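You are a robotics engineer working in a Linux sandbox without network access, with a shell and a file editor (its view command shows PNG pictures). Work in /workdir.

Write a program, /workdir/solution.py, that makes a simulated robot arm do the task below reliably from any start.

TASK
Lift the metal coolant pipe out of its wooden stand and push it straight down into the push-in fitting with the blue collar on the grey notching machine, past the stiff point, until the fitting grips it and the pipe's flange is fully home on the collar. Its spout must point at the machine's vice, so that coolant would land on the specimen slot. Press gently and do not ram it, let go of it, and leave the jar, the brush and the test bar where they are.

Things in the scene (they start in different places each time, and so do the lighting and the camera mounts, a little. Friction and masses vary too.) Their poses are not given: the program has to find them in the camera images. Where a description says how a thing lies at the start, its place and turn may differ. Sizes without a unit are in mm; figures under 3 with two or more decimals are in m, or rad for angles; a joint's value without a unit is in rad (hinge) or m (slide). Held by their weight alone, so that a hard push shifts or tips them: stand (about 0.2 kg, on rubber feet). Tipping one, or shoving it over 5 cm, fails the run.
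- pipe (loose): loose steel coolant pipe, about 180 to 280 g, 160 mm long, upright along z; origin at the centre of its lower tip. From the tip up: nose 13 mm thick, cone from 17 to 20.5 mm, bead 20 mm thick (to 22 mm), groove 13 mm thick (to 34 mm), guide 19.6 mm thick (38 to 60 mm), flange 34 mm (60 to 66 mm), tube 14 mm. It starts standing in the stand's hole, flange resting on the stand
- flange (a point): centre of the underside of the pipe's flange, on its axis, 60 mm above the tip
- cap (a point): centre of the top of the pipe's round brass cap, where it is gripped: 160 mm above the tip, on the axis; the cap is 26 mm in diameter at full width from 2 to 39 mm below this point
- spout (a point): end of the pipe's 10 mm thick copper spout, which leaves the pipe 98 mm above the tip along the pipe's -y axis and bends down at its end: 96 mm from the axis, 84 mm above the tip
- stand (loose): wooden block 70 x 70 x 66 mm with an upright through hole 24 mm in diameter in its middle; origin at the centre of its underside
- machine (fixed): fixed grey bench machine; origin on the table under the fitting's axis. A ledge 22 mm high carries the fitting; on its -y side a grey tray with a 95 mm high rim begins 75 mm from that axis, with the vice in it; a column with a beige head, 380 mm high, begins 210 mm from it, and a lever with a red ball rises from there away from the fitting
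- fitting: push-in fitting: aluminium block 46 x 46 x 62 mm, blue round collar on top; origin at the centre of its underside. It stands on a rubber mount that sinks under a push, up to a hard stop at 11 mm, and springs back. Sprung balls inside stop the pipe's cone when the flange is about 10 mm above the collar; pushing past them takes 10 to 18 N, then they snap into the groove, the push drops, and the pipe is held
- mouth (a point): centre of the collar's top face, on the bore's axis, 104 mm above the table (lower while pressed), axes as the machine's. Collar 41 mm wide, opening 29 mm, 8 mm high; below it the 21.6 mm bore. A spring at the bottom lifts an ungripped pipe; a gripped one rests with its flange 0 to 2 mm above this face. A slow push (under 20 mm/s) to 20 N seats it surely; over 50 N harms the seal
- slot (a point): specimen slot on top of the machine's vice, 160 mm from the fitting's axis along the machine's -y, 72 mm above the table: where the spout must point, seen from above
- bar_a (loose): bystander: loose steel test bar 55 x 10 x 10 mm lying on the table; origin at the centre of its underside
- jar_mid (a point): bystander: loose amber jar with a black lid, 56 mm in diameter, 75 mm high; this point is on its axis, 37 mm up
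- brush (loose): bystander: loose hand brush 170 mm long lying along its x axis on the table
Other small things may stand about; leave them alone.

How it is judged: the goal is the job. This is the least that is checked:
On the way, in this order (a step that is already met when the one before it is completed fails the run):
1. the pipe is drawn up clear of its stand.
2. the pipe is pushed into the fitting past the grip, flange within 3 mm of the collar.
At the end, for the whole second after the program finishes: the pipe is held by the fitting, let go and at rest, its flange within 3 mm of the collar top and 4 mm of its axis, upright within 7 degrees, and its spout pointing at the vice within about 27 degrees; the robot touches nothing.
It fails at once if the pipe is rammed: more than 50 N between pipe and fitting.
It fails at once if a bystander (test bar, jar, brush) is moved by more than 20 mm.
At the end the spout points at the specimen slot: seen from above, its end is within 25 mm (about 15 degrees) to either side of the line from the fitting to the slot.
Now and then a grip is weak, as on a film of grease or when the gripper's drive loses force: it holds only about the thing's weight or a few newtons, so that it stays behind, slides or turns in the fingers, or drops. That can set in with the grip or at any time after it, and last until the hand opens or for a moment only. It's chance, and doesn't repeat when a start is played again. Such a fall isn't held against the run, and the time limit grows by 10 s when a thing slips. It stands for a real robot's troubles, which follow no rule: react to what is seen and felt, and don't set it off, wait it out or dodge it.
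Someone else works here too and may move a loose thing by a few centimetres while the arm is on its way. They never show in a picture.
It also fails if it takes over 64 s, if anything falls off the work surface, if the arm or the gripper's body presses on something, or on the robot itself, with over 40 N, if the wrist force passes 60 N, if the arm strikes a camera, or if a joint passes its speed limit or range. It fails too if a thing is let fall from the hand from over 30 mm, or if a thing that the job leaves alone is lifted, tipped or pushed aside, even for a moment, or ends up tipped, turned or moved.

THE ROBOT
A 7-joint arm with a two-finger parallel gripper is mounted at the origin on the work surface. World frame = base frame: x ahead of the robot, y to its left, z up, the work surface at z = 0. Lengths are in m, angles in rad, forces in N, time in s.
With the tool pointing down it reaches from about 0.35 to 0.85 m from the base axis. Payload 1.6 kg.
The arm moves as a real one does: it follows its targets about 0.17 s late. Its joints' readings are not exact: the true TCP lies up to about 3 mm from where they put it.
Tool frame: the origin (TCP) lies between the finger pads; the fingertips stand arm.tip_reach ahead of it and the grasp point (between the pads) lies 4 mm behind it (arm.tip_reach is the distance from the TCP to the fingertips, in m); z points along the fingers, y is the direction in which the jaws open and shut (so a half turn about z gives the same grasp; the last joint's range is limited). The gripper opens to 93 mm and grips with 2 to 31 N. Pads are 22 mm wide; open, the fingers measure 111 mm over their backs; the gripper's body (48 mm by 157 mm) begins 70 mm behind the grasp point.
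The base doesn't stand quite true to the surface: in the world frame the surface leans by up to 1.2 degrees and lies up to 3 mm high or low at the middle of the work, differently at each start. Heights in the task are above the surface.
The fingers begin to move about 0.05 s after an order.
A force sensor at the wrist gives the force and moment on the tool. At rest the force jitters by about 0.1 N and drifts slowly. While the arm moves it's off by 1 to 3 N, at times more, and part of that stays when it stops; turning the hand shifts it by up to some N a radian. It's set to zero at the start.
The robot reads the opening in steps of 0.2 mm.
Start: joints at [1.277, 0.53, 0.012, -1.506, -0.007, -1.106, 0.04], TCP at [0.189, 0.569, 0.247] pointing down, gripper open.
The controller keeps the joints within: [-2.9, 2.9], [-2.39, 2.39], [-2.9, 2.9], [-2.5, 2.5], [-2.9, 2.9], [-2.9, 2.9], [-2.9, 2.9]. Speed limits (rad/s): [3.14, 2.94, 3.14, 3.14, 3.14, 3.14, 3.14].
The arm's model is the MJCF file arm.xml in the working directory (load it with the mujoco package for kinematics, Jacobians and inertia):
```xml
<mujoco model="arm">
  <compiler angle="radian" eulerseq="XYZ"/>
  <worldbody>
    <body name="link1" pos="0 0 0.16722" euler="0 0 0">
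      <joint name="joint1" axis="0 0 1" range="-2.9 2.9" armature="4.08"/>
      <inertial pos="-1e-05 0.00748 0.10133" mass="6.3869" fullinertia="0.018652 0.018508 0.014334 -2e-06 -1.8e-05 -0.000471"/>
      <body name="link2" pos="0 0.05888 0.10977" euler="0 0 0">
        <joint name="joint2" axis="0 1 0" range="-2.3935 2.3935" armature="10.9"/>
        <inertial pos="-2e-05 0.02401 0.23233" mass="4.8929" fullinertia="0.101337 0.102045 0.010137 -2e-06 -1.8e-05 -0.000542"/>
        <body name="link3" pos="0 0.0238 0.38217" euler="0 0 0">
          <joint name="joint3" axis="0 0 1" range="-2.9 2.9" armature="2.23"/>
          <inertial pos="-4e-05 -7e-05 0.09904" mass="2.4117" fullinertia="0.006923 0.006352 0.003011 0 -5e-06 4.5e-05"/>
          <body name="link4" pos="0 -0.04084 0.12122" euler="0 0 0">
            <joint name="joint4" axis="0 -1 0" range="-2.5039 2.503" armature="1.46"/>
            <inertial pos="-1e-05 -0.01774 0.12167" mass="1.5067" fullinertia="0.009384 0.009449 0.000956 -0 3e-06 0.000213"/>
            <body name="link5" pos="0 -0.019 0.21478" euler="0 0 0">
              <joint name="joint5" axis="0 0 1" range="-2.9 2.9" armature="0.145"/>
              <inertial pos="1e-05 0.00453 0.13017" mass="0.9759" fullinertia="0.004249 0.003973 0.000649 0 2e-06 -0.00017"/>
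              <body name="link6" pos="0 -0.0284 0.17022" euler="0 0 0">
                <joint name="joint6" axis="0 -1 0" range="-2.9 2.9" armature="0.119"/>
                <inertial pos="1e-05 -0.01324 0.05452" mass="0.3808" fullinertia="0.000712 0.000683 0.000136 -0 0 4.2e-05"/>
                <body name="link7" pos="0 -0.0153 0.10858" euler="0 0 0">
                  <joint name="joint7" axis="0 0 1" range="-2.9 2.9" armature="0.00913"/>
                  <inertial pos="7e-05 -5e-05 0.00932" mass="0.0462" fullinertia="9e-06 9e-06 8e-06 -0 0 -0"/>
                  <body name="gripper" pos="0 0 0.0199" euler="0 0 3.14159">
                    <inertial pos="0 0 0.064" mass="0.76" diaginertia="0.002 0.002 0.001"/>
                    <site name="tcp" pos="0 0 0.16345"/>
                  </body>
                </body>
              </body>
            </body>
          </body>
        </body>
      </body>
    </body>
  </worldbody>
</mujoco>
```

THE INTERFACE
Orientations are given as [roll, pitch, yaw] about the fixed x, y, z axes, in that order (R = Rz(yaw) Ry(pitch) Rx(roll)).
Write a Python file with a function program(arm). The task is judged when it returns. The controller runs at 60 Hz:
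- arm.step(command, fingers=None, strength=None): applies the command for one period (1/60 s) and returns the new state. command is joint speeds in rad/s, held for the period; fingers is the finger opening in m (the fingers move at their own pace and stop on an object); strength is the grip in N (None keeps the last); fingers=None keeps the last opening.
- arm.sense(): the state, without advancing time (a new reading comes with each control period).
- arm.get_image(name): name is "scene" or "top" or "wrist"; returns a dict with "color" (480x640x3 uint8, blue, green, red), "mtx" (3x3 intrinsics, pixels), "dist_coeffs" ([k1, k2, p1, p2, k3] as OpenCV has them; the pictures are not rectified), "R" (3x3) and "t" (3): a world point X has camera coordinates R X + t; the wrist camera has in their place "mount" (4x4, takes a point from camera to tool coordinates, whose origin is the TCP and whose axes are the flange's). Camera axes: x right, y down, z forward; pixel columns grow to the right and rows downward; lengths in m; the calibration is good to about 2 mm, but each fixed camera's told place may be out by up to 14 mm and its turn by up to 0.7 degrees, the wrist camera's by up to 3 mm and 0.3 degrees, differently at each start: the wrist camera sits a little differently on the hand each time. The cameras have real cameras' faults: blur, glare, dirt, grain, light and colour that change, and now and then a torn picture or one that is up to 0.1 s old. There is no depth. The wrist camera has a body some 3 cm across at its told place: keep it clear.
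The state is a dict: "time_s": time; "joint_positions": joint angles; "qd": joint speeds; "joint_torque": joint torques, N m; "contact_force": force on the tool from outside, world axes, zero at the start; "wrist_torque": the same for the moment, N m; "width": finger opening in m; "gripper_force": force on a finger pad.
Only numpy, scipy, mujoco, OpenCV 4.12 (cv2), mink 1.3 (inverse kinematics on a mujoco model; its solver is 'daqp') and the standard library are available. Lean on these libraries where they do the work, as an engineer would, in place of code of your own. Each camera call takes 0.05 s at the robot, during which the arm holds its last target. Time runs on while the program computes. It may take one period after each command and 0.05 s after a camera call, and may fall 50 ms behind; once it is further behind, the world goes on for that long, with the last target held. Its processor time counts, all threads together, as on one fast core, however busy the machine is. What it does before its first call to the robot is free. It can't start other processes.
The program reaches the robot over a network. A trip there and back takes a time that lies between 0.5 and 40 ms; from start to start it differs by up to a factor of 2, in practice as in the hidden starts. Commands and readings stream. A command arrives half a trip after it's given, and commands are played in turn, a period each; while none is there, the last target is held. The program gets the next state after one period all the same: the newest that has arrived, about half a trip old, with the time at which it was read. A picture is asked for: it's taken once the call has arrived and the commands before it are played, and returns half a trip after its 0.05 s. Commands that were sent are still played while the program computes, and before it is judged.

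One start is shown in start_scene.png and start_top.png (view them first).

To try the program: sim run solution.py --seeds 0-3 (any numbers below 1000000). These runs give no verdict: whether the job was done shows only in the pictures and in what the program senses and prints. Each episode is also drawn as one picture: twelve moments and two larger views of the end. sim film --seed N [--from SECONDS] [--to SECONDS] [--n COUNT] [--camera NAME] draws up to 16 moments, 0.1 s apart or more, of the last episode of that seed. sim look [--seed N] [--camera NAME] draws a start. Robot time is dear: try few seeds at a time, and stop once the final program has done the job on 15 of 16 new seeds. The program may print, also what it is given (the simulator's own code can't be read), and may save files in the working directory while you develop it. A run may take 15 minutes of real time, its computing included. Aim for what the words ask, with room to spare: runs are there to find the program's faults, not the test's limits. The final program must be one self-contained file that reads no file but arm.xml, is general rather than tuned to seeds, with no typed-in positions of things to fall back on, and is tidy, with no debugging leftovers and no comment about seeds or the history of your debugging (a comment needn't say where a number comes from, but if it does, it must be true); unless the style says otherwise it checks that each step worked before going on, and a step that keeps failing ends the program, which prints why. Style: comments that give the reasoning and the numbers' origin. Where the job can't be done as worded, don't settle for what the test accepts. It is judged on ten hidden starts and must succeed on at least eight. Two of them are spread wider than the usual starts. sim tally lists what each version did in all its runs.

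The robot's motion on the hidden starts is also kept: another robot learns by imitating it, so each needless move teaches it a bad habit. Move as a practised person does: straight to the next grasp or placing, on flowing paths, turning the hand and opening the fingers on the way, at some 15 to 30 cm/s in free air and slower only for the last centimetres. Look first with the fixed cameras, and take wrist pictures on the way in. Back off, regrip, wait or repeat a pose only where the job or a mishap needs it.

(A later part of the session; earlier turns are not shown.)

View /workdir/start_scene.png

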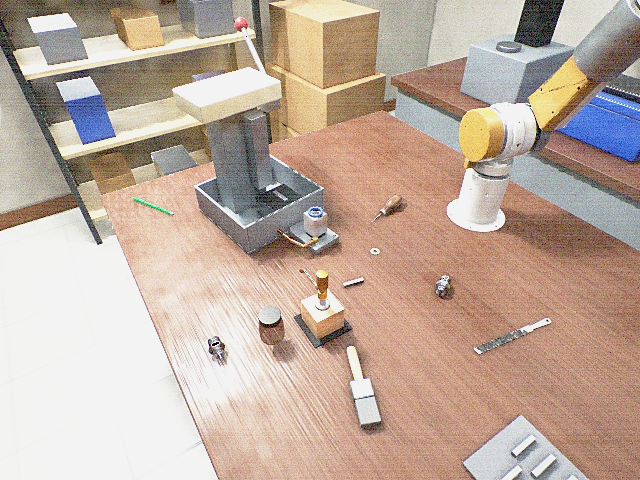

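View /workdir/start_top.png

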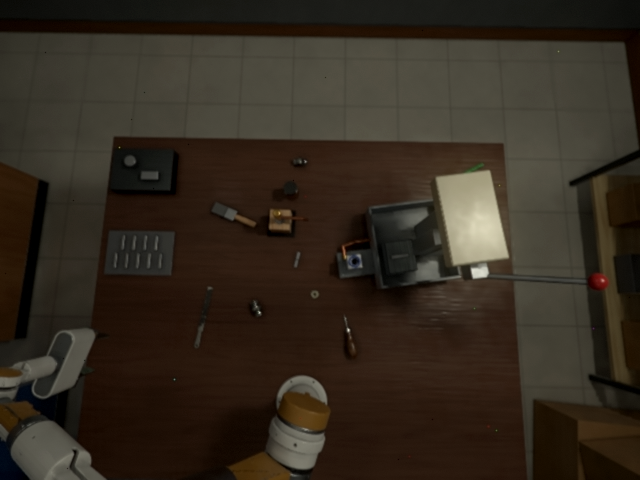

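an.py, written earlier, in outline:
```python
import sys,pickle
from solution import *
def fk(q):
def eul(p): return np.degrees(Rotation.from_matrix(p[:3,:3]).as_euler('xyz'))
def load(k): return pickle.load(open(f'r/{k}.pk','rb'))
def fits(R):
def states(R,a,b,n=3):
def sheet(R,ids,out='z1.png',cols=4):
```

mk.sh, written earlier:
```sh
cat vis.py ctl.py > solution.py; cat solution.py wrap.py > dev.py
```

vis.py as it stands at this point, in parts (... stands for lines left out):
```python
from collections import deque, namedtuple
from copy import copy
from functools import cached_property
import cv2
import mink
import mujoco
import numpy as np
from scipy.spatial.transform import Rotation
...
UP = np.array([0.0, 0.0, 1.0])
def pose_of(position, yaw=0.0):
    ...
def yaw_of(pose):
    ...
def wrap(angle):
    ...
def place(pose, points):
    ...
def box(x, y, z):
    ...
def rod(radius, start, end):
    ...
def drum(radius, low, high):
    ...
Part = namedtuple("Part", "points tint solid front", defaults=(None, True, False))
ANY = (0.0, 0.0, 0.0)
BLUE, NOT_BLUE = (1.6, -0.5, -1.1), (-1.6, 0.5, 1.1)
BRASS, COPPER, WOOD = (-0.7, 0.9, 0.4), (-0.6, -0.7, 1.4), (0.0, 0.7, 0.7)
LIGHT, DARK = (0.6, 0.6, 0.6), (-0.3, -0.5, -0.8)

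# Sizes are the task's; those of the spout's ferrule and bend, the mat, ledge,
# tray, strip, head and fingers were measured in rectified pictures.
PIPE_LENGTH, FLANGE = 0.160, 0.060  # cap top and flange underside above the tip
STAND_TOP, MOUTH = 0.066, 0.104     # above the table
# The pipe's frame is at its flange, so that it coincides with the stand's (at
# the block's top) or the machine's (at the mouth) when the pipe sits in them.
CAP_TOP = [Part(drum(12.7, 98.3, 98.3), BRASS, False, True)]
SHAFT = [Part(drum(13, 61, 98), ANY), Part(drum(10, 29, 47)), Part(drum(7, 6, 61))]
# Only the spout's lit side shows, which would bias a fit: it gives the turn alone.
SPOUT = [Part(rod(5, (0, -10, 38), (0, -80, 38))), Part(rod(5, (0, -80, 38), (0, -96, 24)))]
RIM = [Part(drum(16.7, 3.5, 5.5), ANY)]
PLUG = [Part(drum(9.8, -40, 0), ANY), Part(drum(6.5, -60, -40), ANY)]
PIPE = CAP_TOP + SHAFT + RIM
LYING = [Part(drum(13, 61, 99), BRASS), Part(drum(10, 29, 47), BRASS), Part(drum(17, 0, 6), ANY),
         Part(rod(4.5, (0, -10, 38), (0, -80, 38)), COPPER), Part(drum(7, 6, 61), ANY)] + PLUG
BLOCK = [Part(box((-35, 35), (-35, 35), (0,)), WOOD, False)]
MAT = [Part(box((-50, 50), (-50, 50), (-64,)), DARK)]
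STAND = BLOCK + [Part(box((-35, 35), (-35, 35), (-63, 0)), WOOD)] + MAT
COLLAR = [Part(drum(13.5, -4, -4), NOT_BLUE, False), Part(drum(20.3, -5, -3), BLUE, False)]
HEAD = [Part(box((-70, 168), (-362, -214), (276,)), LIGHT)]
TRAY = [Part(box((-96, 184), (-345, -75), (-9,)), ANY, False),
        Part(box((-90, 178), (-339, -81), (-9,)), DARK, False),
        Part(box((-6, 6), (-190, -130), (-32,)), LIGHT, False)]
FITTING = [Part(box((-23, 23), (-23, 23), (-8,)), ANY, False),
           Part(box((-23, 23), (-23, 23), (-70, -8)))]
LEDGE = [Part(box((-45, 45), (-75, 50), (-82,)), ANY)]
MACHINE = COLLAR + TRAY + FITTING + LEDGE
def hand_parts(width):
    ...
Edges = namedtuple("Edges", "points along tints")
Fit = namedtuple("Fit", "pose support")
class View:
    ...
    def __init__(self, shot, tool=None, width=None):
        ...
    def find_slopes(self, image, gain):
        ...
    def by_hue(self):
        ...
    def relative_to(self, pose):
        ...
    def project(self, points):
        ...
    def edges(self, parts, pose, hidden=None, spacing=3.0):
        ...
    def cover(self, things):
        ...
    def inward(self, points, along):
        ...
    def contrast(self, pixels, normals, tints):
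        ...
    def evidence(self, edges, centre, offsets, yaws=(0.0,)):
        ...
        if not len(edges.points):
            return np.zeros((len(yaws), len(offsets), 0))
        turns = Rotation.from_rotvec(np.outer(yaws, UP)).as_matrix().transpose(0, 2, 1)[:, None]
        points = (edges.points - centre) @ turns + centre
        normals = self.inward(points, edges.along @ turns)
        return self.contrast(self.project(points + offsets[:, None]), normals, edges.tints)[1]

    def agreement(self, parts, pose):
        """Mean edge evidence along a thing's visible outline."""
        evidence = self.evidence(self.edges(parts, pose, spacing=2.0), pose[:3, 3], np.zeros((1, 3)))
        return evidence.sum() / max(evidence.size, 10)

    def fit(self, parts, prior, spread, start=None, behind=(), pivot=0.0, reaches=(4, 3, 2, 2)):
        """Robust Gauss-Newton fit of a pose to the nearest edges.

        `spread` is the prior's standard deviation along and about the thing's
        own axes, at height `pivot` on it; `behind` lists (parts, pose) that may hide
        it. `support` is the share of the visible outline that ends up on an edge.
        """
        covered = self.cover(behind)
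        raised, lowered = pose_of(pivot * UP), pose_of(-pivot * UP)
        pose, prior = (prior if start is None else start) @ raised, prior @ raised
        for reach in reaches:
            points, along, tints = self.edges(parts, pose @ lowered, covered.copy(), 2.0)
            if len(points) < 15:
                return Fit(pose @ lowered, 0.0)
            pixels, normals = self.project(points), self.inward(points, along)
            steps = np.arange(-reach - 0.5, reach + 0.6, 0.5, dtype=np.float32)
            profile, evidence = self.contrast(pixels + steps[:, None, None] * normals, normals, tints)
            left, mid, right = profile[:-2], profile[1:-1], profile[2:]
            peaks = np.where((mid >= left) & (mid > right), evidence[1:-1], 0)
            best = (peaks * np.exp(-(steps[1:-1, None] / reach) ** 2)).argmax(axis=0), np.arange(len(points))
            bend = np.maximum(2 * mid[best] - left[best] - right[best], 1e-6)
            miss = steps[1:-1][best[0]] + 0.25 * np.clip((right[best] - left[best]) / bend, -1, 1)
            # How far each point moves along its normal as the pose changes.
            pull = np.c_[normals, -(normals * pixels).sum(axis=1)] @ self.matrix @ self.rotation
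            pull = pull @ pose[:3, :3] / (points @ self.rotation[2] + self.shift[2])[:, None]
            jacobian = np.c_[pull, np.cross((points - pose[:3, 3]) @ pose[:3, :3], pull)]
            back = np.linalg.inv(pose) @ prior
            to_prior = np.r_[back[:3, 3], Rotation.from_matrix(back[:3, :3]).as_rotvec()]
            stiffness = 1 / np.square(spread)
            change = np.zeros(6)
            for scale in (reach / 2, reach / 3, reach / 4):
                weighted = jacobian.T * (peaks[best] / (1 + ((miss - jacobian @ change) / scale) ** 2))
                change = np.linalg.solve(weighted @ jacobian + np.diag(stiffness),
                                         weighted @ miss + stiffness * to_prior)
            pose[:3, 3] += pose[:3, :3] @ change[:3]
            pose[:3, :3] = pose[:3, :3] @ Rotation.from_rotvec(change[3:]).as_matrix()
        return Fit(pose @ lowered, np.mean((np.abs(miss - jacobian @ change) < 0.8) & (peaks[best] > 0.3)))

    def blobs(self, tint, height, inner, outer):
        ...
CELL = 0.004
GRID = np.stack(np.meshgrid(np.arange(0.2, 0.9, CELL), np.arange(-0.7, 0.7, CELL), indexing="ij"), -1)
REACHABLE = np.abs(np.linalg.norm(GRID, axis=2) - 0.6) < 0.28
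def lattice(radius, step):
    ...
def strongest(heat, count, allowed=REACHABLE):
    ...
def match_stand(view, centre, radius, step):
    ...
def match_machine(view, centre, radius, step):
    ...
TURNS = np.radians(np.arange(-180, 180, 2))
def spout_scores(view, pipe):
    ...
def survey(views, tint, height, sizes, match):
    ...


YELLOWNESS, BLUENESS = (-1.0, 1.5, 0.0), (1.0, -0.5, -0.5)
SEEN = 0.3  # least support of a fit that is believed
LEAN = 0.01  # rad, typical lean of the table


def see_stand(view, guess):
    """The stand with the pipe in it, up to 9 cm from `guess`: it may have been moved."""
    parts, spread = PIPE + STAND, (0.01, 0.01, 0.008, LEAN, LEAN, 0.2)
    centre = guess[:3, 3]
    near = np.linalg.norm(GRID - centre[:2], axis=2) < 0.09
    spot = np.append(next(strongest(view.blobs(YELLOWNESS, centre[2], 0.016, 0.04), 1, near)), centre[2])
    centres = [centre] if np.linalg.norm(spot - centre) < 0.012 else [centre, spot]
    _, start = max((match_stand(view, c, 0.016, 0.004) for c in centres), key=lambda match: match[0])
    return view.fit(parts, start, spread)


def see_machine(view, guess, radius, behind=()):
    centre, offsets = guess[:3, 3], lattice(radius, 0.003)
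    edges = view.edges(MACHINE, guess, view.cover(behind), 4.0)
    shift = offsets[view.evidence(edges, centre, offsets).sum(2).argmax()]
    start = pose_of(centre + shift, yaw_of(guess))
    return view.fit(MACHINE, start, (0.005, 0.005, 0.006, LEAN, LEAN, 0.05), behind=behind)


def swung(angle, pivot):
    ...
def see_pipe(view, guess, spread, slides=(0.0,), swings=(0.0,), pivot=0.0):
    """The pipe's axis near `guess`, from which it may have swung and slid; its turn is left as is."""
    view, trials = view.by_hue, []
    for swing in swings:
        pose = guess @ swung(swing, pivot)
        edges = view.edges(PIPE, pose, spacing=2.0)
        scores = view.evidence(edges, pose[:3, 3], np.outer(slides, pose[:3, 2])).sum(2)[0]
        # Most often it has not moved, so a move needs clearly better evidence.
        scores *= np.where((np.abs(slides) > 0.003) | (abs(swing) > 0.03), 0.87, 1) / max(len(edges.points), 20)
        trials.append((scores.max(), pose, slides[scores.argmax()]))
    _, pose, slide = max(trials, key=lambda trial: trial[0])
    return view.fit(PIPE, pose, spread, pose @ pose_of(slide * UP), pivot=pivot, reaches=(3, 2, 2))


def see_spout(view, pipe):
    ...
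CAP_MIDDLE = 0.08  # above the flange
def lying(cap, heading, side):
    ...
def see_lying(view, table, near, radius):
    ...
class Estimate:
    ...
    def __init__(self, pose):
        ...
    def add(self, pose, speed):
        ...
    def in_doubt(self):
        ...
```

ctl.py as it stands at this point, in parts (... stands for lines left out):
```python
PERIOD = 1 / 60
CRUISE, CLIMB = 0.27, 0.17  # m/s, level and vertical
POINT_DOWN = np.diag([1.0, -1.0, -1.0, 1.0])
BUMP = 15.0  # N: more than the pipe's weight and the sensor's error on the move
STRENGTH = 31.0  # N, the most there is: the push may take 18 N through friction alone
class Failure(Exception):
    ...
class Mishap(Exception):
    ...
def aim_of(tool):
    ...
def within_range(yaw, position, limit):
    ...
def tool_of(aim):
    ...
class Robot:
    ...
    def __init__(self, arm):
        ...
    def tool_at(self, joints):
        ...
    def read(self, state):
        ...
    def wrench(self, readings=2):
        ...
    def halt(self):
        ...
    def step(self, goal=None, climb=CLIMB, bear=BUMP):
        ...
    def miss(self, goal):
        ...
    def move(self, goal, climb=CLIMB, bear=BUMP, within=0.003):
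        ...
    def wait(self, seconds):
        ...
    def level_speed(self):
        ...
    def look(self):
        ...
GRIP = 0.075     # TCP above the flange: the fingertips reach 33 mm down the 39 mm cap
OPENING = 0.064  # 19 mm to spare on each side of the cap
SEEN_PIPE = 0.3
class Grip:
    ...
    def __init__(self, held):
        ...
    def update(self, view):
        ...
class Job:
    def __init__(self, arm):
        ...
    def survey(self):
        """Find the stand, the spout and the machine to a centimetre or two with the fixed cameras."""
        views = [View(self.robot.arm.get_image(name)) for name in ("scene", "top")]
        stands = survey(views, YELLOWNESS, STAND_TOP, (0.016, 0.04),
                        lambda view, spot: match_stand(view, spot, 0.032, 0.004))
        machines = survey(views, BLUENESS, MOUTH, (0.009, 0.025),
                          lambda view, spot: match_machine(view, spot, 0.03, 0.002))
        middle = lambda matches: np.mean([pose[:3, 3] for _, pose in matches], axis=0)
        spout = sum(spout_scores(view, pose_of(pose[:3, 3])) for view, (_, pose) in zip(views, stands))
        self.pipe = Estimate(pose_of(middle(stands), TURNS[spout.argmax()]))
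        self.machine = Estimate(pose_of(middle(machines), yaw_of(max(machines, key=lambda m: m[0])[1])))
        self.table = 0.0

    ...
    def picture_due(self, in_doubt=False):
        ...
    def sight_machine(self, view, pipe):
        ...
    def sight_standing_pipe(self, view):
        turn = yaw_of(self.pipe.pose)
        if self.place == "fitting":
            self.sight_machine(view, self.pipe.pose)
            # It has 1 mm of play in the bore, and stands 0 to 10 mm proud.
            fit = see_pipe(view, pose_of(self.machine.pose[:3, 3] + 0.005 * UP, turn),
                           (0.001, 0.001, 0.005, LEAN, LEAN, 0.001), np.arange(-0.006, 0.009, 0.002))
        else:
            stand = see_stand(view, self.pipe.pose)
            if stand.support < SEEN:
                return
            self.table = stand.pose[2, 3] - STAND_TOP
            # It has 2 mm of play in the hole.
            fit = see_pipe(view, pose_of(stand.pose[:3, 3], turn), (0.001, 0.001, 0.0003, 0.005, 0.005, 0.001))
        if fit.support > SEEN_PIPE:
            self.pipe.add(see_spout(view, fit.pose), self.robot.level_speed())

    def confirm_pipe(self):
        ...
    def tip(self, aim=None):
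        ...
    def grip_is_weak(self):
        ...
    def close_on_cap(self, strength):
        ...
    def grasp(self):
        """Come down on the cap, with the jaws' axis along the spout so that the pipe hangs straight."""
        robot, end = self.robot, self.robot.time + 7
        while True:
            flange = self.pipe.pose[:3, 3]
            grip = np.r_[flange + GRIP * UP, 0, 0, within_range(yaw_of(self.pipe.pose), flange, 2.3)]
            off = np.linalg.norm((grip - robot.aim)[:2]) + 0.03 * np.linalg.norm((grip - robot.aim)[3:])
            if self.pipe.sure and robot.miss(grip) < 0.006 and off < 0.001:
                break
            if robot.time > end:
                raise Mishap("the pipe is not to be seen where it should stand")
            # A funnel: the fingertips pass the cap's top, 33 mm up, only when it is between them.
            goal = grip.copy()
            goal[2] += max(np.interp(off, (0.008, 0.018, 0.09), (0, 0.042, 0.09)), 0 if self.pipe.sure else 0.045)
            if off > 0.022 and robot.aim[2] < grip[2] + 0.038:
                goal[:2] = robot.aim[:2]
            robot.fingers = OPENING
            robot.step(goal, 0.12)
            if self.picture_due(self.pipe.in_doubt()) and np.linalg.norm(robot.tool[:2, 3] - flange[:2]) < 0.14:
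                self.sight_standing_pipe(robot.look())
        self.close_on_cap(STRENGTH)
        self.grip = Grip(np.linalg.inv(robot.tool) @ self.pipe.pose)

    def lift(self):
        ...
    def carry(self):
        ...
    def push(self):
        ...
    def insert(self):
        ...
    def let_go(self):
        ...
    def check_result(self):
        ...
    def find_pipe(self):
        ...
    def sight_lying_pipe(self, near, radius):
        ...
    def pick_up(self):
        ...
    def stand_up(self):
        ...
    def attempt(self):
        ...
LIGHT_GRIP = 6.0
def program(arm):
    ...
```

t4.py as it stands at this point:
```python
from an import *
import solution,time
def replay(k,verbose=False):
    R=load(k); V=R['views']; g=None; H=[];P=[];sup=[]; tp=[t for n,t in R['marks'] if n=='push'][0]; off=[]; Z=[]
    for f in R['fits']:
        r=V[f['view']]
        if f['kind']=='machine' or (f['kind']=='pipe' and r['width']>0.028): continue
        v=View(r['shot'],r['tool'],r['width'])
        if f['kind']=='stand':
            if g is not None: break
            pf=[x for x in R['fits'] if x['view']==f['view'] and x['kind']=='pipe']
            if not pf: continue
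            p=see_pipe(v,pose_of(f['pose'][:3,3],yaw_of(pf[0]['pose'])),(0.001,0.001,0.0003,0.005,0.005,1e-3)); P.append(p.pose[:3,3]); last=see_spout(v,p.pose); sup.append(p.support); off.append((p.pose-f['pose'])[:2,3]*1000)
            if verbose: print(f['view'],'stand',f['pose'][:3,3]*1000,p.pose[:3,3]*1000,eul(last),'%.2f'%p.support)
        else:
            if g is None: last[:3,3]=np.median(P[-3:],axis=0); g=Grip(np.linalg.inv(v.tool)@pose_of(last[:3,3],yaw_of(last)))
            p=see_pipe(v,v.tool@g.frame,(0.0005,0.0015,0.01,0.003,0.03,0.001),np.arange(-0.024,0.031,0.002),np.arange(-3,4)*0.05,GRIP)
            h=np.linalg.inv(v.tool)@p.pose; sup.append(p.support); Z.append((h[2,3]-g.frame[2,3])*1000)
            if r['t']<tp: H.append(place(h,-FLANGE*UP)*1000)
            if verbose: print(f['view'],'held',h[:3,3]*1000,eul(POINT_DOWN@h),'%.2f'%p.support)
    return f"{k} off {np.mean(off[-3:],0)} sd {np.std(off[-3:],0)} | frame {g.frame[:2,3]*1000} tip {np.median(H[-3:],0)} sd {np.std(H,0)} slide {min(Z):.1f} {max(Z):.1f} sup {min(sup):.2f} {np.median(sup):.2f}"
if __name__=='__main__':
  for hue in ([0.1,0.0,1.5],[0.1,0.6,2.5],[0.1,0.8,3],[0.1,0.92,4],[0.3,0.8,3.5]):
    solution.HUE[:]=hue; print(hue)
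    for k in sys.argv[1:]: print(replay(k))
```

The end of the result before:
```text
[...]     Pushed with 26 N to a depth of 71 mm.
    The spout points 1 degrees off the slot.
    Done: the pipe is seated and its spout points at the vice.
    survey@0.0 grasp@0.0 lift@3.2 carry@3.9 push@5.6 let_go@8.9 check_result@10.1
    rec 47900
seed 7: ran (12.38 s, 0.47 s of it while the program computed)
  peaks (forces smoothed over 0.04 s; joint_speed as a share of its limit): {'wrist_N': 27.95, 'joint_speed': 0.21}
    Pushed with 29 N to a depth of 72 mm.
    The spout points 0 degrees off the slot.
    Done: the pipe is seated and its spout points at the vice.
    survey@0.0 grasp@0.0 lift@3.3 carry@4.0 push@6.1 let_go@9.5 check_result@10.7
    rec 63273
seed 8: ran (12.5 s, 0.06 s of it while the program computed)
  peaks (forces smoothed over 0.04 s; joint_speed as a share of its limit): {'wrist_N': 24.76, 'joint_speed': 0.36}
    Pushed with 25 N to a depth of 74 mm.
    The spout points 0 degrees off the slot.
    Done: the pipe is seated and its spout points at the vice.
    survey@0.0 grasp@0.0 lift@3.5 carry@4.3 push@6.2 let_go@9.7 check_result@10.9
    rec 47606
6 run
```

```bash
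cd /workdir; python an.py "plot(['34496','38644','61904','47900','63273','47606'])"; python t4.py 34496 38644 61904 47900 63273 47606 | tail -6; python an.py "fits(load('63273'))"; ls pics
```

View /workdir/z2.png

```text
34496 off [-0.2 -0.5] sd [0.4 0.2] | frame [-1.   0.2] tip [ -2.8   0.3 140.3] sd [0.7 0.2 0.4] slide 1.8 3.8 sup 0.47 0.59
38644 off [ 0.7 -0.2] sd [0.2 0.4] | frame [-0.4  0.2] tip [ -2.8   0.4 138. ] sd [0.5 0.1 0.4] slide 1.5 2.7 sup 0.45 0.56
61904 off [ 0.1 -0.5] sd [0.6 0.3] | frame [-0.8  0.7] tip [ -1.6   1.4 136.5] sd [1.  0.5 0.9] slide -2.3 0.2 sup 0.56 0.67
47900 off [0.8 0.1] sd [0.1 0.1] | frame [-0.7  0.1] tip [ -0.3   0.4 137.1] sd [1.6 0.2 0.2] slide 0.3 1.7 sup 0.38 0.48
63273 off [-0.6 -0.7] sd [0.1 0.1] | frame [-1.1 -0.3] tip [ -1.2  -1.3 137.3] sd [0.5 0.3 0.3] slide -0.2 1.9 sup 0.40 0.53
47606 off [ 0.4 -0.4] sd [0.1 0.1] | frame [-0.8  0.2] tip [ -3.9  -1.  140.2] sd [6.9 0.4 1.4] slide -1.3 4.3 sup 0.38 0.50
 2  1.73 stand   [489.  241.7  68.8] [-0.5 -1.2 18.2] 0.61  tcp [397.3 338.5 231.3]
 2  1.73 pipe    [488.5 241.4  68.8] [  0.1  -0.1 -10. ] 0.60  tcp [397.3 338.5 231.3]
 3  2.04 stand   [489.3 245.4  74.4] [-0.9 -0.3 18.1] 0.56  tcp [443.4 287.5 230.6]
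 3  2.04 pipe    [489.  245.3  74.3] [-0.  -0.1 -8. ] 0.69  tcp [443.4 287.5 230.6]
 4  2.36 stand   [493.1 243.8  69.9] [ 0.4  0.7 17.4] 0.45  tcp [475.9 255.9 209.1]
 4  2.36 pipe    [492.3 243.2  69.9] [ 0.1 -0.1 -8. ] 0.68  tcp [475.9 255.9 209.1]
 5  2.67 stand   [488.7 246.2  71.7] [ 0.1  0.9 18.8] 0.55  tcp [487.5 245.8 179.2]
 5  2.67 pipe    [488.1 245.5  71.7] [ 0.3 -0.  -8. ] 0.62  tcp [487.5 245.8 179.2]
 6  2.95 stand   [488.8 246.4  71.9] [ 0.7  0.9 18.9] 0.48  tcp [489.  244.3 155.5]
 6  2.95 pipe    [488.3 245.6  71.9] [ 0.3 -0.  -8. ] 0.53  tcp [489.  244.3 155.5]
 7  3.33 pipe    [488.3 245.8  72. ] [ 0.1 -0.2 -8. ] 0.53  tcp [489.2 245.1 148.4] held [-1.1 -0.6 76.3] [ 0.1 -0.1 -0. ]
 8  3.65 pipe    [485.9 245.4  75.3] [-0.1 -0.1 -8. ] 0.51  tcp [487.1 244.7 152.5] held [-1.  -0.8 77.2] [ 0.1 -0.3 -0. ]
 9  3.97 pipe    [487.5 246.8 124. ] [ 0.1 -0.3 -8. ] 0.42  tcp [488.6 245.7 201.6] held [-1.3 -0.9 77.6] [ 0.  -0.3 -0. ]
10  4.28 pipe    [486.2 237.9 168.1] [ 0.2 -0.2 -7.1] 0.49  tcp [487.5 236.8 245.5] held [-1.6 -0.7 77.4] [ 0.  0. -0.]
11  4.60 pipe    [477.1 169.7 178.5] [ 0.  -0.4 -6.9] 0.50  tcp [477.9 168.4 256. ] held [-1.  -1.2 77.5] [ 0.  -0.5 -0. ]
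12  4.92 pipe    [465.3  82.9 180.2] [-0.1 -0.5 -7. ] 0.50  tcp [466.   81.5 257.1] held [-0.9 -1.3 76.9] [-0.1 -0.5 -0. ]
13  5.24 pipe    [453.8   0.5 180. ] [-0.1 -0.5 -7. ] 0.50  tcp [454.4  -1.  257.1] held [-0.8 -1.4 77.1] [-0.1 -0.5  0. ]
13  5.24 machine [ 441.5 -135.4  104.2] [ 1.2 -0.4 -8.3] 0.73  tcp [454.4  -1.  257.1]
14  5.56 pipe    [444.5 -70.  179.5] [-0.1 -0.6 -7.2] 0.49  tcp [445.1 -71.4 256.9] held [-0.7 -1.3 77.4] [-0.1 -0.6  0. ]
14  5.56 machine [ 439.6 -151.2  103.9] [ 0.9 -0.6 -7.9] 0.78  tcp [445.1 -71.4 256.9]
15  5.71 pipe    [441.9 -98.  179.5] [-0.1 -0.1 -7.5] 0.54  tcp [443.1 -99.5 256.8] held [-1.4 -1.4 77.2] [-0.1 -0.1  0. ]
15  5.71 machine [ 441.5 -134.9  103.9] [ 0.7 -0.5 -7.8] 0.76  tcp [443.1 -99.5 256.8]
16  6.03 pipe    [ 441.2 -126.6  176.1] [-0.1 -0.2 -7.2] 0.48  tcp [ 442.3 -128.4  253.5] held [-1.4 -1.6 77.3] [-0.1 -0.1 -0. ]
16  6.03 machine [ 441.9 -134.3  104.1] [ 0.2 -0.2 -7.7] 0.80  tcp [ 442.3 -128.4  253.5]
17  7.38 pipe    [ 449.3 -135.1  116.8] [ 0.  -5.2 -6.8] 0.57  tcp [ 442.9 -136.1  195.4] held [ 6.2 -1.7 78.5] [ 0.  -5.3  0. ]
18  7.67 pipe    [ 448.8 -135.1  113.2] [ 0.  -4.8 -6.8] 0.57  tcp [ 443.2 -136.1  191.5] held [ 5.4 -1.6 78.4] [ 0.  -4.7  0. ]
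19  7.95 pipe    [ 448.5 -135.1  109.3] [ 0.  -4.4 -6.8] 0.55  tcp [ 443.3 -136.1  187.7] held [ 4.9 -1.6 78.4] [ 0.  -4.3  0. ]
20  8.23 pipe    [ 448.4 -134.9  105.5] [ 0.  -4.3 -6.8] 0.56  tcp [ 443.4 -135.9  183.9] held [ 4.7 -1.6 78.4] [ 0.  -4.2  0. ]
21  8.52 pipe    [ 448.5 -134.6  102.3] [-0.  -4.1 -6.8] 0.60  tcp [ 443.8 -135.6  180.5] held [ 4.3 -1.5 78.3] [ 0. -4.  0.]
22  8.81 pipe    [ 442.  -133.1   98.6] [-0.1 -0.3 -6.8] 0.53  tcp [ 442.9 -134.9  175.8] held [-1.2 -1.8 77.2] [-0.1 -0.2  0. ]
23  9.09 pipe    [ 442.2 -133.    95.3] [-0.1 -0.1 -6.8] 0.53  tcp [ 443.3 -134.8  172.5] held [-1.5 -1.8 77.1] [-0.1  0.  -0. ]
24  9.38 pipe    [ 442.3 -133.    92.3] [-0.1  0.  -6.8] 0.50  tcp [ 443.6 -134.9  169.3] held [-1.8 -1.9 77. ] [-0.   0.2 -0. ]
25  9.44 pipe    [ 442.8 -133.3   92. ] [-0.2 -0.1 -6.8] 0.51  tcp [ 444.  -135.1  169. ] held [-1.8 -1.8 77. ] [-0.1  0.2 -0. ]
26 10.82 machine [ 442.4 -134.1  103.7] [ 0.3  0.1 -7.8] 0.82  tcp [ 445.3 -135.7  224.8]
26 10.82 pipe    [ 441.4 -135.4   99.7] [ 0.7 -0.1 -7.7] 0.77  tcp [ 445.3 -135.7  224.8]
27 10.93 machine [ 442.2 -134.   103.4] [ 0.3 -0.  -7.7] 0.84  tcp [ 445.  -135.6  229.7]
27 10.93 pipe    [ 441.4 -135.3   99.6] [ 0.8 -0.  -7.7] 0.79  tcp [ 445.  -135.6  229.7]
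film_20_2.png
film_20_3.png
film_21_3.png
film_25_0.png
film_25_1.png
film_25_2.png
film_25_3.png
film_31_0.png
film_31_4.png
film_31_5.png
film_31_6.png
film_31_7.png
film_31_8.png
look_1.png
look_2.png
part_0_0.png
```

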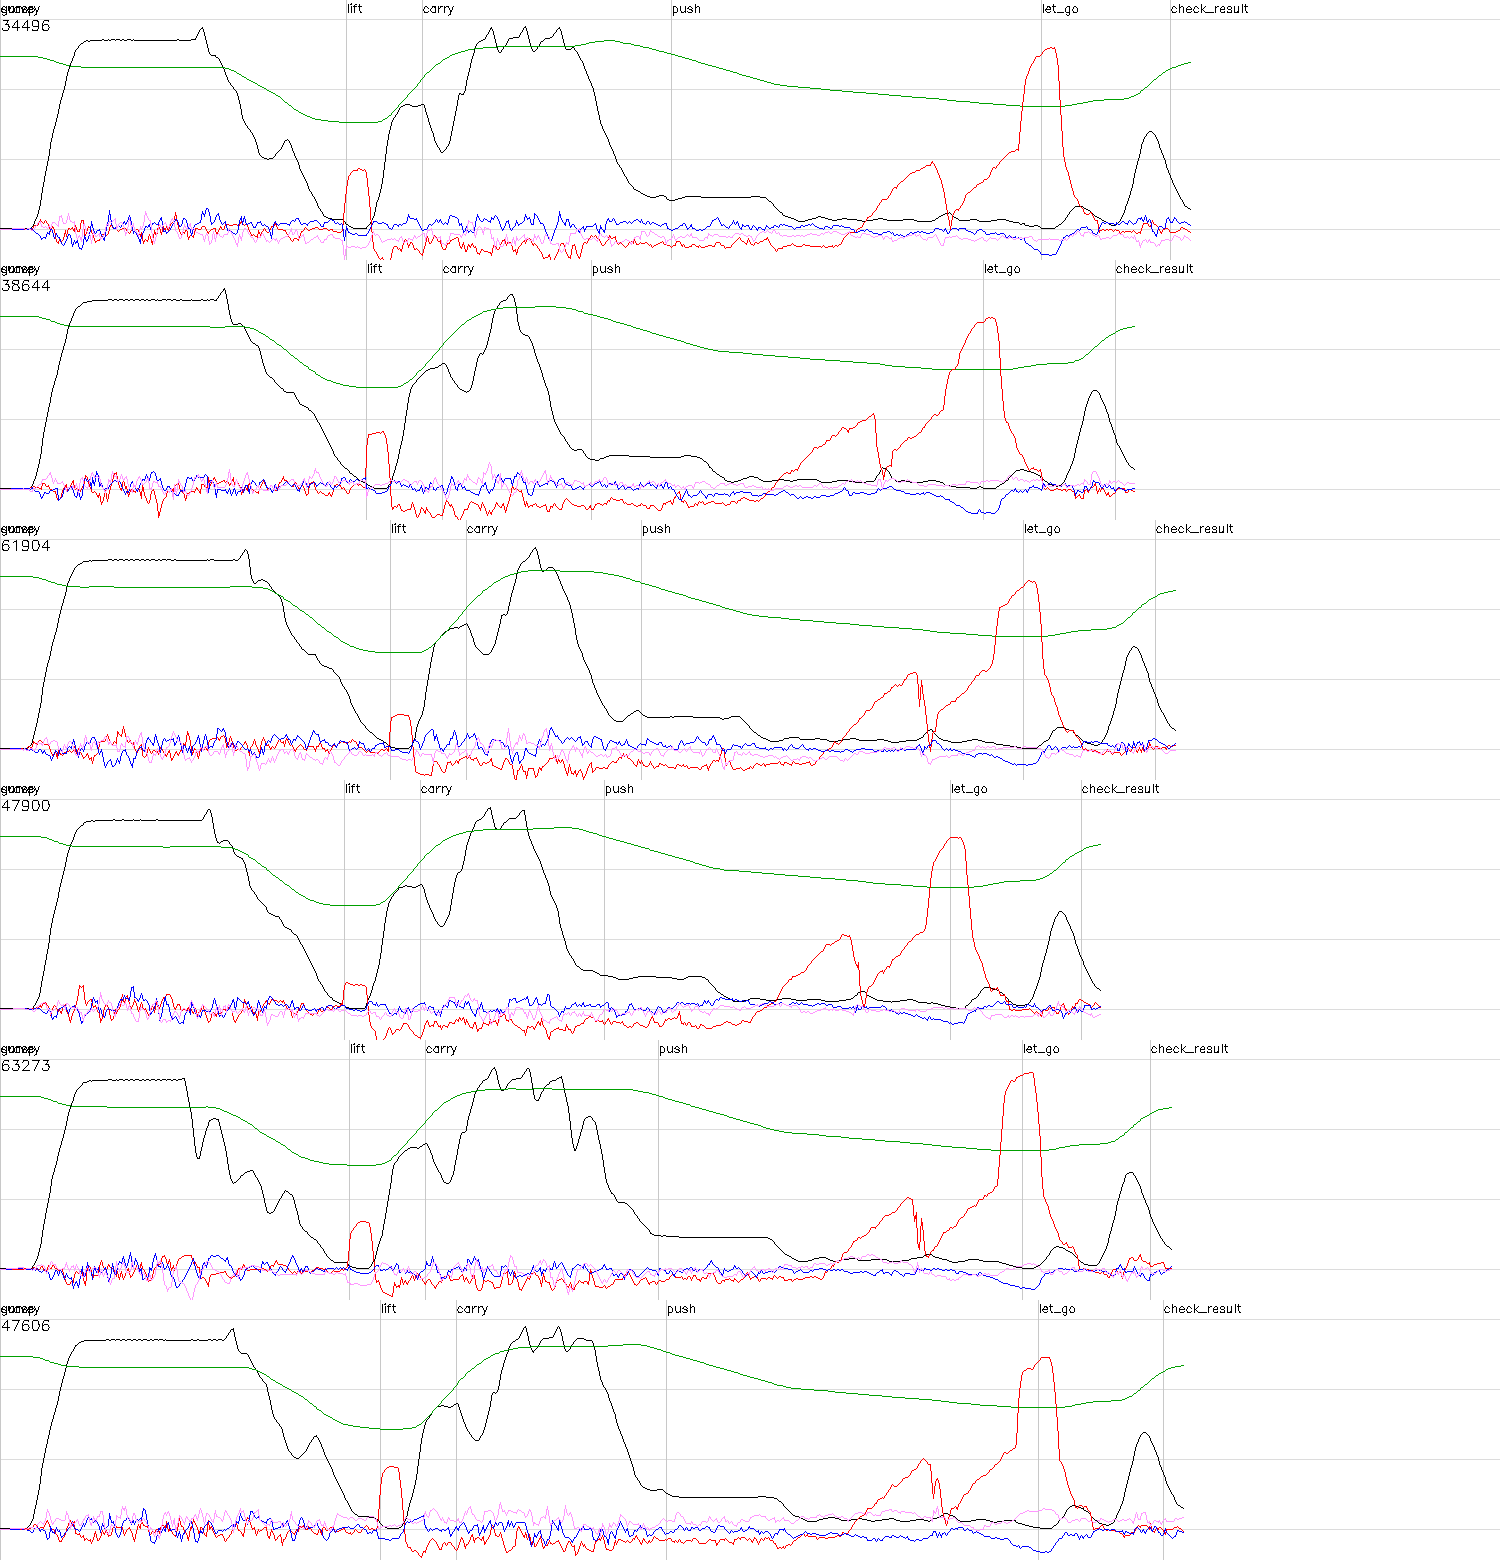

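```bash
cd /workdir; python an.py "fits(load('47606'))" | grep held | head -12; cat > t5.py <<'E'
from an import *
import glob
np.set_printoptions(precision=2)
rs=[8,9,10,11,12]; zs=[20,23,26,29,32,35]; E=np.zeros((5,6)); n=0; S=np.zeros((4,9)); Fl=np.zeros((4,4));C=np.zeros((4,5))
for k in ['34496','38644','61904','47900','63273','47606']:
    R=load(k); tp=[t for n_,t in R['marks'] if n_=='push'][0]
    F=[(R['views'][f['view']],f) for f in R['fits'] if f['kind']=='pipe' and R['views'][f['view']]['width']<0.028 and R['views'][f['view']]['t']<tp]
    H=np.median([np.linalg.inv(r['tool'])@f['pose'] for r,f in F],axis=0)
    for r,f in F[2:]:
        v=View(r['shot'],r['tool'],r['width']).by_hue; p=v.tool@H; n+=1
        def ev(parts,cov):
            e=v.edges(parts,p,v.cover([(cov,p)]),1.5); return v.evidence(e,p[:3,3],np.zeros((1,3))).mean()
        for i,a in enumerate(rs):
            for j,z in enumerate(zs): E[i,j]+=ev([Part(drum(a,z,47),(-1,0.4,0.6))],SHAFT[:1]+SPOUT)
        for i,a in enumerate((15,16,17,18)):
            for j,z in enumerate((0,3,6,9)): Fl[i,j]+=ev([Part(drum(a,z,z),ANY)],SHAFT)
        for i,a in enumerate((11.5,12,12.5,13)):
            for j,z in enumerate((94,96,98,100,102)): C[i,j]+=ev([Part(drum(a,z,z),BRASS,False,True)],[])
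print(E/n);print(Fl/n);print(C/n)
E
python t5.py
```

```bash
cd /workdir; python an.py "sheet(load('47606'),[3,5,7,8,9,10,11,12,13,14,15,16])"
```

View /workdir/z1.png

```text
 7  3.62 pipe    [582.4 179.8  64. ] [  0.    1.  -37.4] 0.43  tcp [583.8 178.5 142.8] held [-2.1 -0.  78.8] [-0.   1.1 -0. ]
 8  3.93 pipe    [581.  178.8  70.6] [ -0.2   0.3 -37.9] 0.43  tcp [581.9 178.3 146.8] held [-0.9 -0.1 76.2] [-0.   0.1  0. ]
 9  4.26 pipe    [582.2 180.5 118.4] [  0.    0.9 -37.9] 0.48  tcp [583.7 179.1 197.8] held [-2.2  0.  79.4] [-0.1  1.  -0. ]
10  4.58 pipe    [579.2 172.9 162.4] [  0.1   1.  -34.8] 0.41  tcp [580.6 170.9 242.3] held [-2.5 -0.6 79.8] [-0.1  1.2 -0. ]
11  4.89 pipe    [558.5 108.2 178.8] [  0.1  -0.7 -25.3] 0.36  tcp [558.1 107.1 258.7] held [-0.3 -1.  79.9] [-0.  -0.6  0. ]
12  5.21 pipe    [527.9  28.3 180.3] [  0.1   0.9 -15.3] 0.48  tcp [529.5  26.7 260.8] held [-2.3 -1.1 80.5] [-0.   1.1 -0. ]
13  5.53 pipe    [498.7 -52.6 181. ] [ 0.1  1.  -5.2] 0.55  tcp [501.  -53.9 261.1] held [-2.7 -1.1 80.1] [0.  1.2 0. ]
14  5.84 pipe    [ 473.8 -113.8  183. ] [-0.   0.9  1.7] 0.46  tcp [ 476.2 -114.7  262.8] held [-2.7 -1.  79.8] [0.  1.1 0. ]
15  6.16 pipe    [ 476.3 -134.5  176.7] [-0.1 -8.3  2.5] 0.44  tcp [ 465.3 -135.6  258. ] held [10.8 -0.6 81.4] [ 0.  -8.1  0. ]
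16  7.47 pipe    [ 465.1 -137.7  120.2] [-0.  -2.   2.6] 0.58  tcp [ 463.4 -138.4  200.8] held [ 1.7 -0.6 80.7] [-0. -2.  0.]
17  7.75 pipe    [ 463.8 -137.8  116.5] [-0.1 -1.   2.6] 0.55  tcp [ 463.5 -138.4  197.1] held [ 0.2 -0.6 80.5] [-0.  -0.9  0. ]
18  8.03 pipe    [ 463.8 -137.9  112.5] [-0.1 -1.1  2.6] 0.53  tcp [ 463.4 -138.4  193.1] held [ 0.3 -0.5 80.6] [-0.  -1.1  0. ]
[[0.79 0.81 0.8  0.77 0.66 0.52]
 [0.72 0.78 0.81 0.82 0.78 0.69]
 [0.53 0.67 0.75 0.79 0.8  0.78]
 [0.26 0.4  0.56 0.67 0.73 0.76]
 [0.05 0.08 0.21 0.41 0.55 0.64]]
[[0.57 0.57 0.56 0.52]
 [0.61 0.64 0.65 0.64]
 [0.62 0.65 0.66 0.66]
 [0.58 0.6  0.6  0.61]]
[[0.41 0.5  0.61 0.65 0.54]
 [0.41 0.52 0.64 0.66 0.52]
 [0.4  0.52 0.63 0.61 0.47]
 [0.38 0.5  0.57 0.52 0.38]]
```

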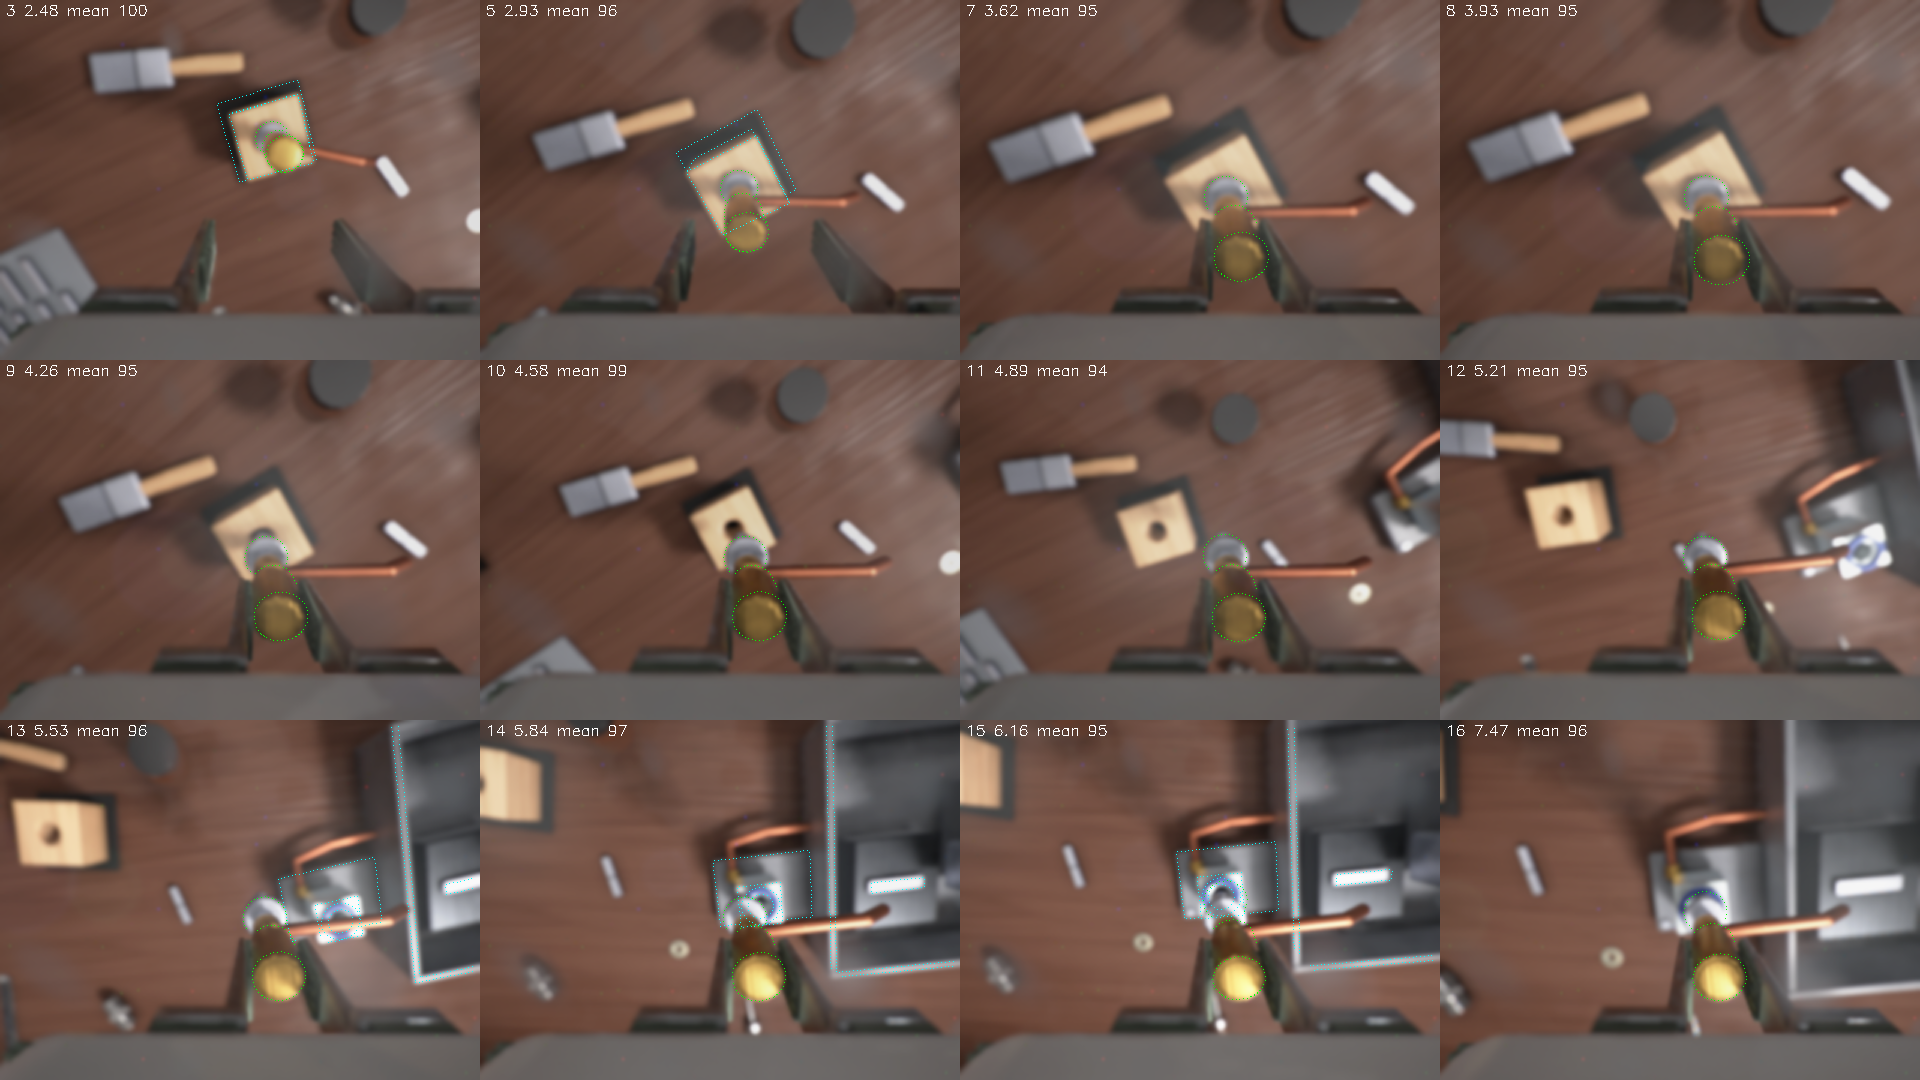

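```bash
cd /workdir; python - <<'E'
s=open('vis.py').read()
def rep(a,b,c=1):
    global s
    assert a in s,a
    s=s.replace(a,b)
rep("drum(12.7, 98.3, 98.3)","drum(12.2, 99, 99)"); rep("drum(16.7, 3.5, 5.5)","drum(16.8, 4.5, 6)")
rep("Part(drum(10, 29, 47)), Part(drum(7, 6, 61))]","Part(drum(9, 28, 47), (-1.0, 0.4, 0.6))]")
rep("Part(drum(10, 29, 47), BRASS)","Part(drum(9, 28, 47), BRASS)")
a=s.index("def see_stand");b=s.index("def see_machine")
s=s[:a]+'''def see_stand(view, guess, tracked):
    """The stand with the pipe in it, up to 9 cm from `guess`: it may have been moved."""
    spread = (0.01, 0.01, 0.008, LEAN, LEAN, 0.2)
    if tracked:
        fit = view.fit(PIPE + STAND, pose_of(guess[:3, 3], yaw_of(guess)), spread)
        if fit.support > 0.42 and np.linalg.norm((fit.pose - guess)[:2, 3]) < 0.006:
            return fit
    centre = guess[:3, 3]
    near = np.linalg.norm(GRID - centre[:2], axis=2) < 0.09
    spot = np.append(next(strongest(view.blobs(YELLOWNESS, centre[2], 0.016, 0.04), 1, near)), centre[2])
    centres = [(centre + spot) / 2] if np.linalg.norm(spot - centre) < 0.015 else [centre, spot]
    _, start = max((match_stand(view, c, 0.016, 0.004) for c in centres), key=lambda match: match[0])
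    return view.fit(PIPE + STAND, start, spread)


'''+s[b:]
a=s.index("    view, trials = view.by_hue, []");b=s.index("    _, pose, slide = max(")
s=s[:a]+'''    view, trials = view.by_hue, []
    for swing in swings:
        pose = guess @ swung(swing, pivot)
        hidden, offsets, scores = view.hidden.copy(), np.outer(slides, pose[:3, 2]), 0
        for part in PIPE:  # each part has an equal say: the small ferrule is the surest
            edges = view.edges([part], pose, hidden, 2.5)
            scores += view.evidence(edges, pose[:3, 3], offsets).sum(2)[0] / max(len(edges.points), 8)
        # Most often it has not moved, so a move needs clearly better evidence.
        scores *= np.where((np.abs(slides) > 0.003) | (abs(swing) > 0.03), 0.87, 1)
        trials.append((scores.max(), pose, slides[scores.argmax()]))
'''+s[b:]
a=s.index("    def agreement");b=s.index("    def fit(self"); s=s[:a]+s[b:]
open('vis.py','w').write(s)
s=open('ctl.py').read()
rep('''            stand = see_stand(view, self.pipe.pose)
            if stand.support < SEEN:
                return
''','''            stand = see_stand(view, self.stand, bool(self.pipe.sightings))
            if stand.support < SEEN:
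                return
            self.stand = stand.pose
''')
rep("        self.table = 0.0\n","        self.stand, self.table = self.pipe.pose, 0.0\n")
rep("robot.miss(grip) < 0.006 and off","robot.miss(grip) < 0.0045 and off")
open('ctl.py','w').write(s)
s=open('t4.py').read()
s=s[:s.index("if __name__")].replace("if r['t']<tp: H.append","A.append(place(h,-FLANGE*UP)[0]*1000)\n            if r['t']<tp: H.append").replace("Z=[]","Z=[]; A=[]").replace('{np.median(sup):.2f}"','{np.median(sup):.2f} \\n   {np.round(A)}"')+"if __name__=='__main__':\n    for k in sys.argv[1:]: print(replay(k))\n"
open('t4.py','w').write(s)
E
sh mk.sh; cp old/* r/; python t4.py $(ls r | sed s/.pk//); cat > prof.py <<'E'
from an import *
import time
R=load('63273'); F={(f['view'],f['kind']):f['pose'] for f in R['fits']}
def T(n,f):
    t=time.process_time()
    for _ in range(10): r=f()
    print(n,round((time.process_time()-t)*100,1)); return r
r=R['views'][5]; v=T('view',lambda:View(r['shot'],r['tool'],r['width'])); T('stand',lambda:see_stand(v,F[5,'stand'],False));T('track',lambda:see_stand(v,F[5,'stand'],True))
r=R['views'][15]; v=T('view+hue',lambda:View(r['shot'],r['tool'],r['width']).by_hue);v=View(r['shot'],r['tool'],r['width']); g=Grip(np.linalg.inv(v.tool)@F[15,'pipe']); T('grip',lambda:g.update(v)); T('mach',lambda:see_machine(v,F[15,'machine'],0.03,[(PIPE+SPOUT+PLUG,F[15,'pipe'])]));T('mach',lambda:see_machine(v,F[15,'machine'],0.012,[(PIPE+SPOUT+PLUG,F[15,'pipe'])]))
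E
OMP_NUM_THREADS=1 python prof.py
```

```text
28582 off [-0.  -0.9] sd [0.1 0.3] | frame [-1.1  0.1] tip [ -3.4  -0.1 137.4] sd [1.1 0.1 0.2] slide 1.1 2.7 sup 0.47 0.59 
   [-1. -1. -4. -4. -4. -4. -3. -3. -3. -6.  1. -0. -1. -1. -1. -1. -2.]
34496 off [-0.1 -0.7] sd [0.4 0.1] | frame [-0.8  0.3] tip [ -2.9   0.4 140.3] sd [0.7 0.1 0.6] slide 1.3 3.5 sup 0.55 0.68 
   [-3. -2. -4. -4. -3. -3. -3. -3. -1. -3. -1. -2. -3. -4. -5. -5. -4. -4.  2.]
38644 off [ 0.7 -0.2] sd [0.2 0.3] | frame [-0.5  0.1] tip [ -3.    0.2 138.1] sd [0.4 0.1 0.3] slide 1.3 2.5 sup 0.48 0.60 
   [-3. -2. -3. -4. -3. -3. -4. -3. -4. -4. -5. -5. -5. -5. -5.  2.  2.]
42673 off [0.5 0.2] sd [0.1 0. ] | frame [-1.2  0.6] tip [ -2.1  -1.2 136.9] sd [0.8 0.3 0.8] slide 0.4 2.7 sup 0.45 0.64 
   [-4. -3. -4. -4. -3. -2. -2. -2. -2. -2. -1.  0.  0. -0. -1. -1. -2. -2. -3.]
47606 off [ 0.5 -0.2] sd [0.1 0.1] | frame [-0.8  0. ] tip [ -3.9  -1.1 139.8] sd [0.8 0.3 0.3] slide 2.5 3.4 sup 0.51 0.66 
   [-3. -2. -2. -3. -2. -3. -3. -4. -4. -0. -2. -3. -3. -4. -4. -4. -5. -5.]
47900 off [ 0.8 -0.2] sd [0.2 0.1] | frame [-0.8  0.3] tip [ -2.3   0.5 137.2] sd [0.5 0.1 0.2] slide 0.6 1.3 sup 0.54 0.63 
   [-3. -2. -3. -3. -3. -4. -2. -2. -1. -1. -1. -1. -1. -3. -3. -4.]
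61904 off [ 0.  -0.4] sd [0.6 0.3] | frame [-0.8  0.7] tip [ -3.1   0.9 135.8] sd [0.8 0.3 0.9] slide -2.9 -0.4 sup 0.56 0.68 
   [-3. -2. -4. -4. -3. -3. -3. -3.  0. -0. -1. -1. -1. -1. -2. -2. -3. -3.]
63273 off [-0.7 -0.8] sd [0.1 0. ] | frame [-1.2 -0.2] tip [ -2.1  -1.1 137.5] sd [0.4 0.1 0.2] slide 0.6 1.0 sup 0.53 0.66 
   [-1. -1. -2. -2. -1. -1. -1. -2. -2. -2. -1. -1. -2. -2. -3. -2. -2. -3. -2.]
90921 off [-0.6 -0.4] sd [0.1 0.1] | frame [-0.   0.2] tip [ -1.1  -0.4 136. ] sd [0.7 0.1 0.2] slide -0.2 0.5 sup 0.52 0.59 
   [-0.  1. -1. -0. -1. -1. -2. -4. -4. -3. -4. -2. -2. -4. -4.]
view 5.6
stand 25.3
track 6.2
view+hue 5.3
grip 14.8
mach 17.6
mach 9.9
```

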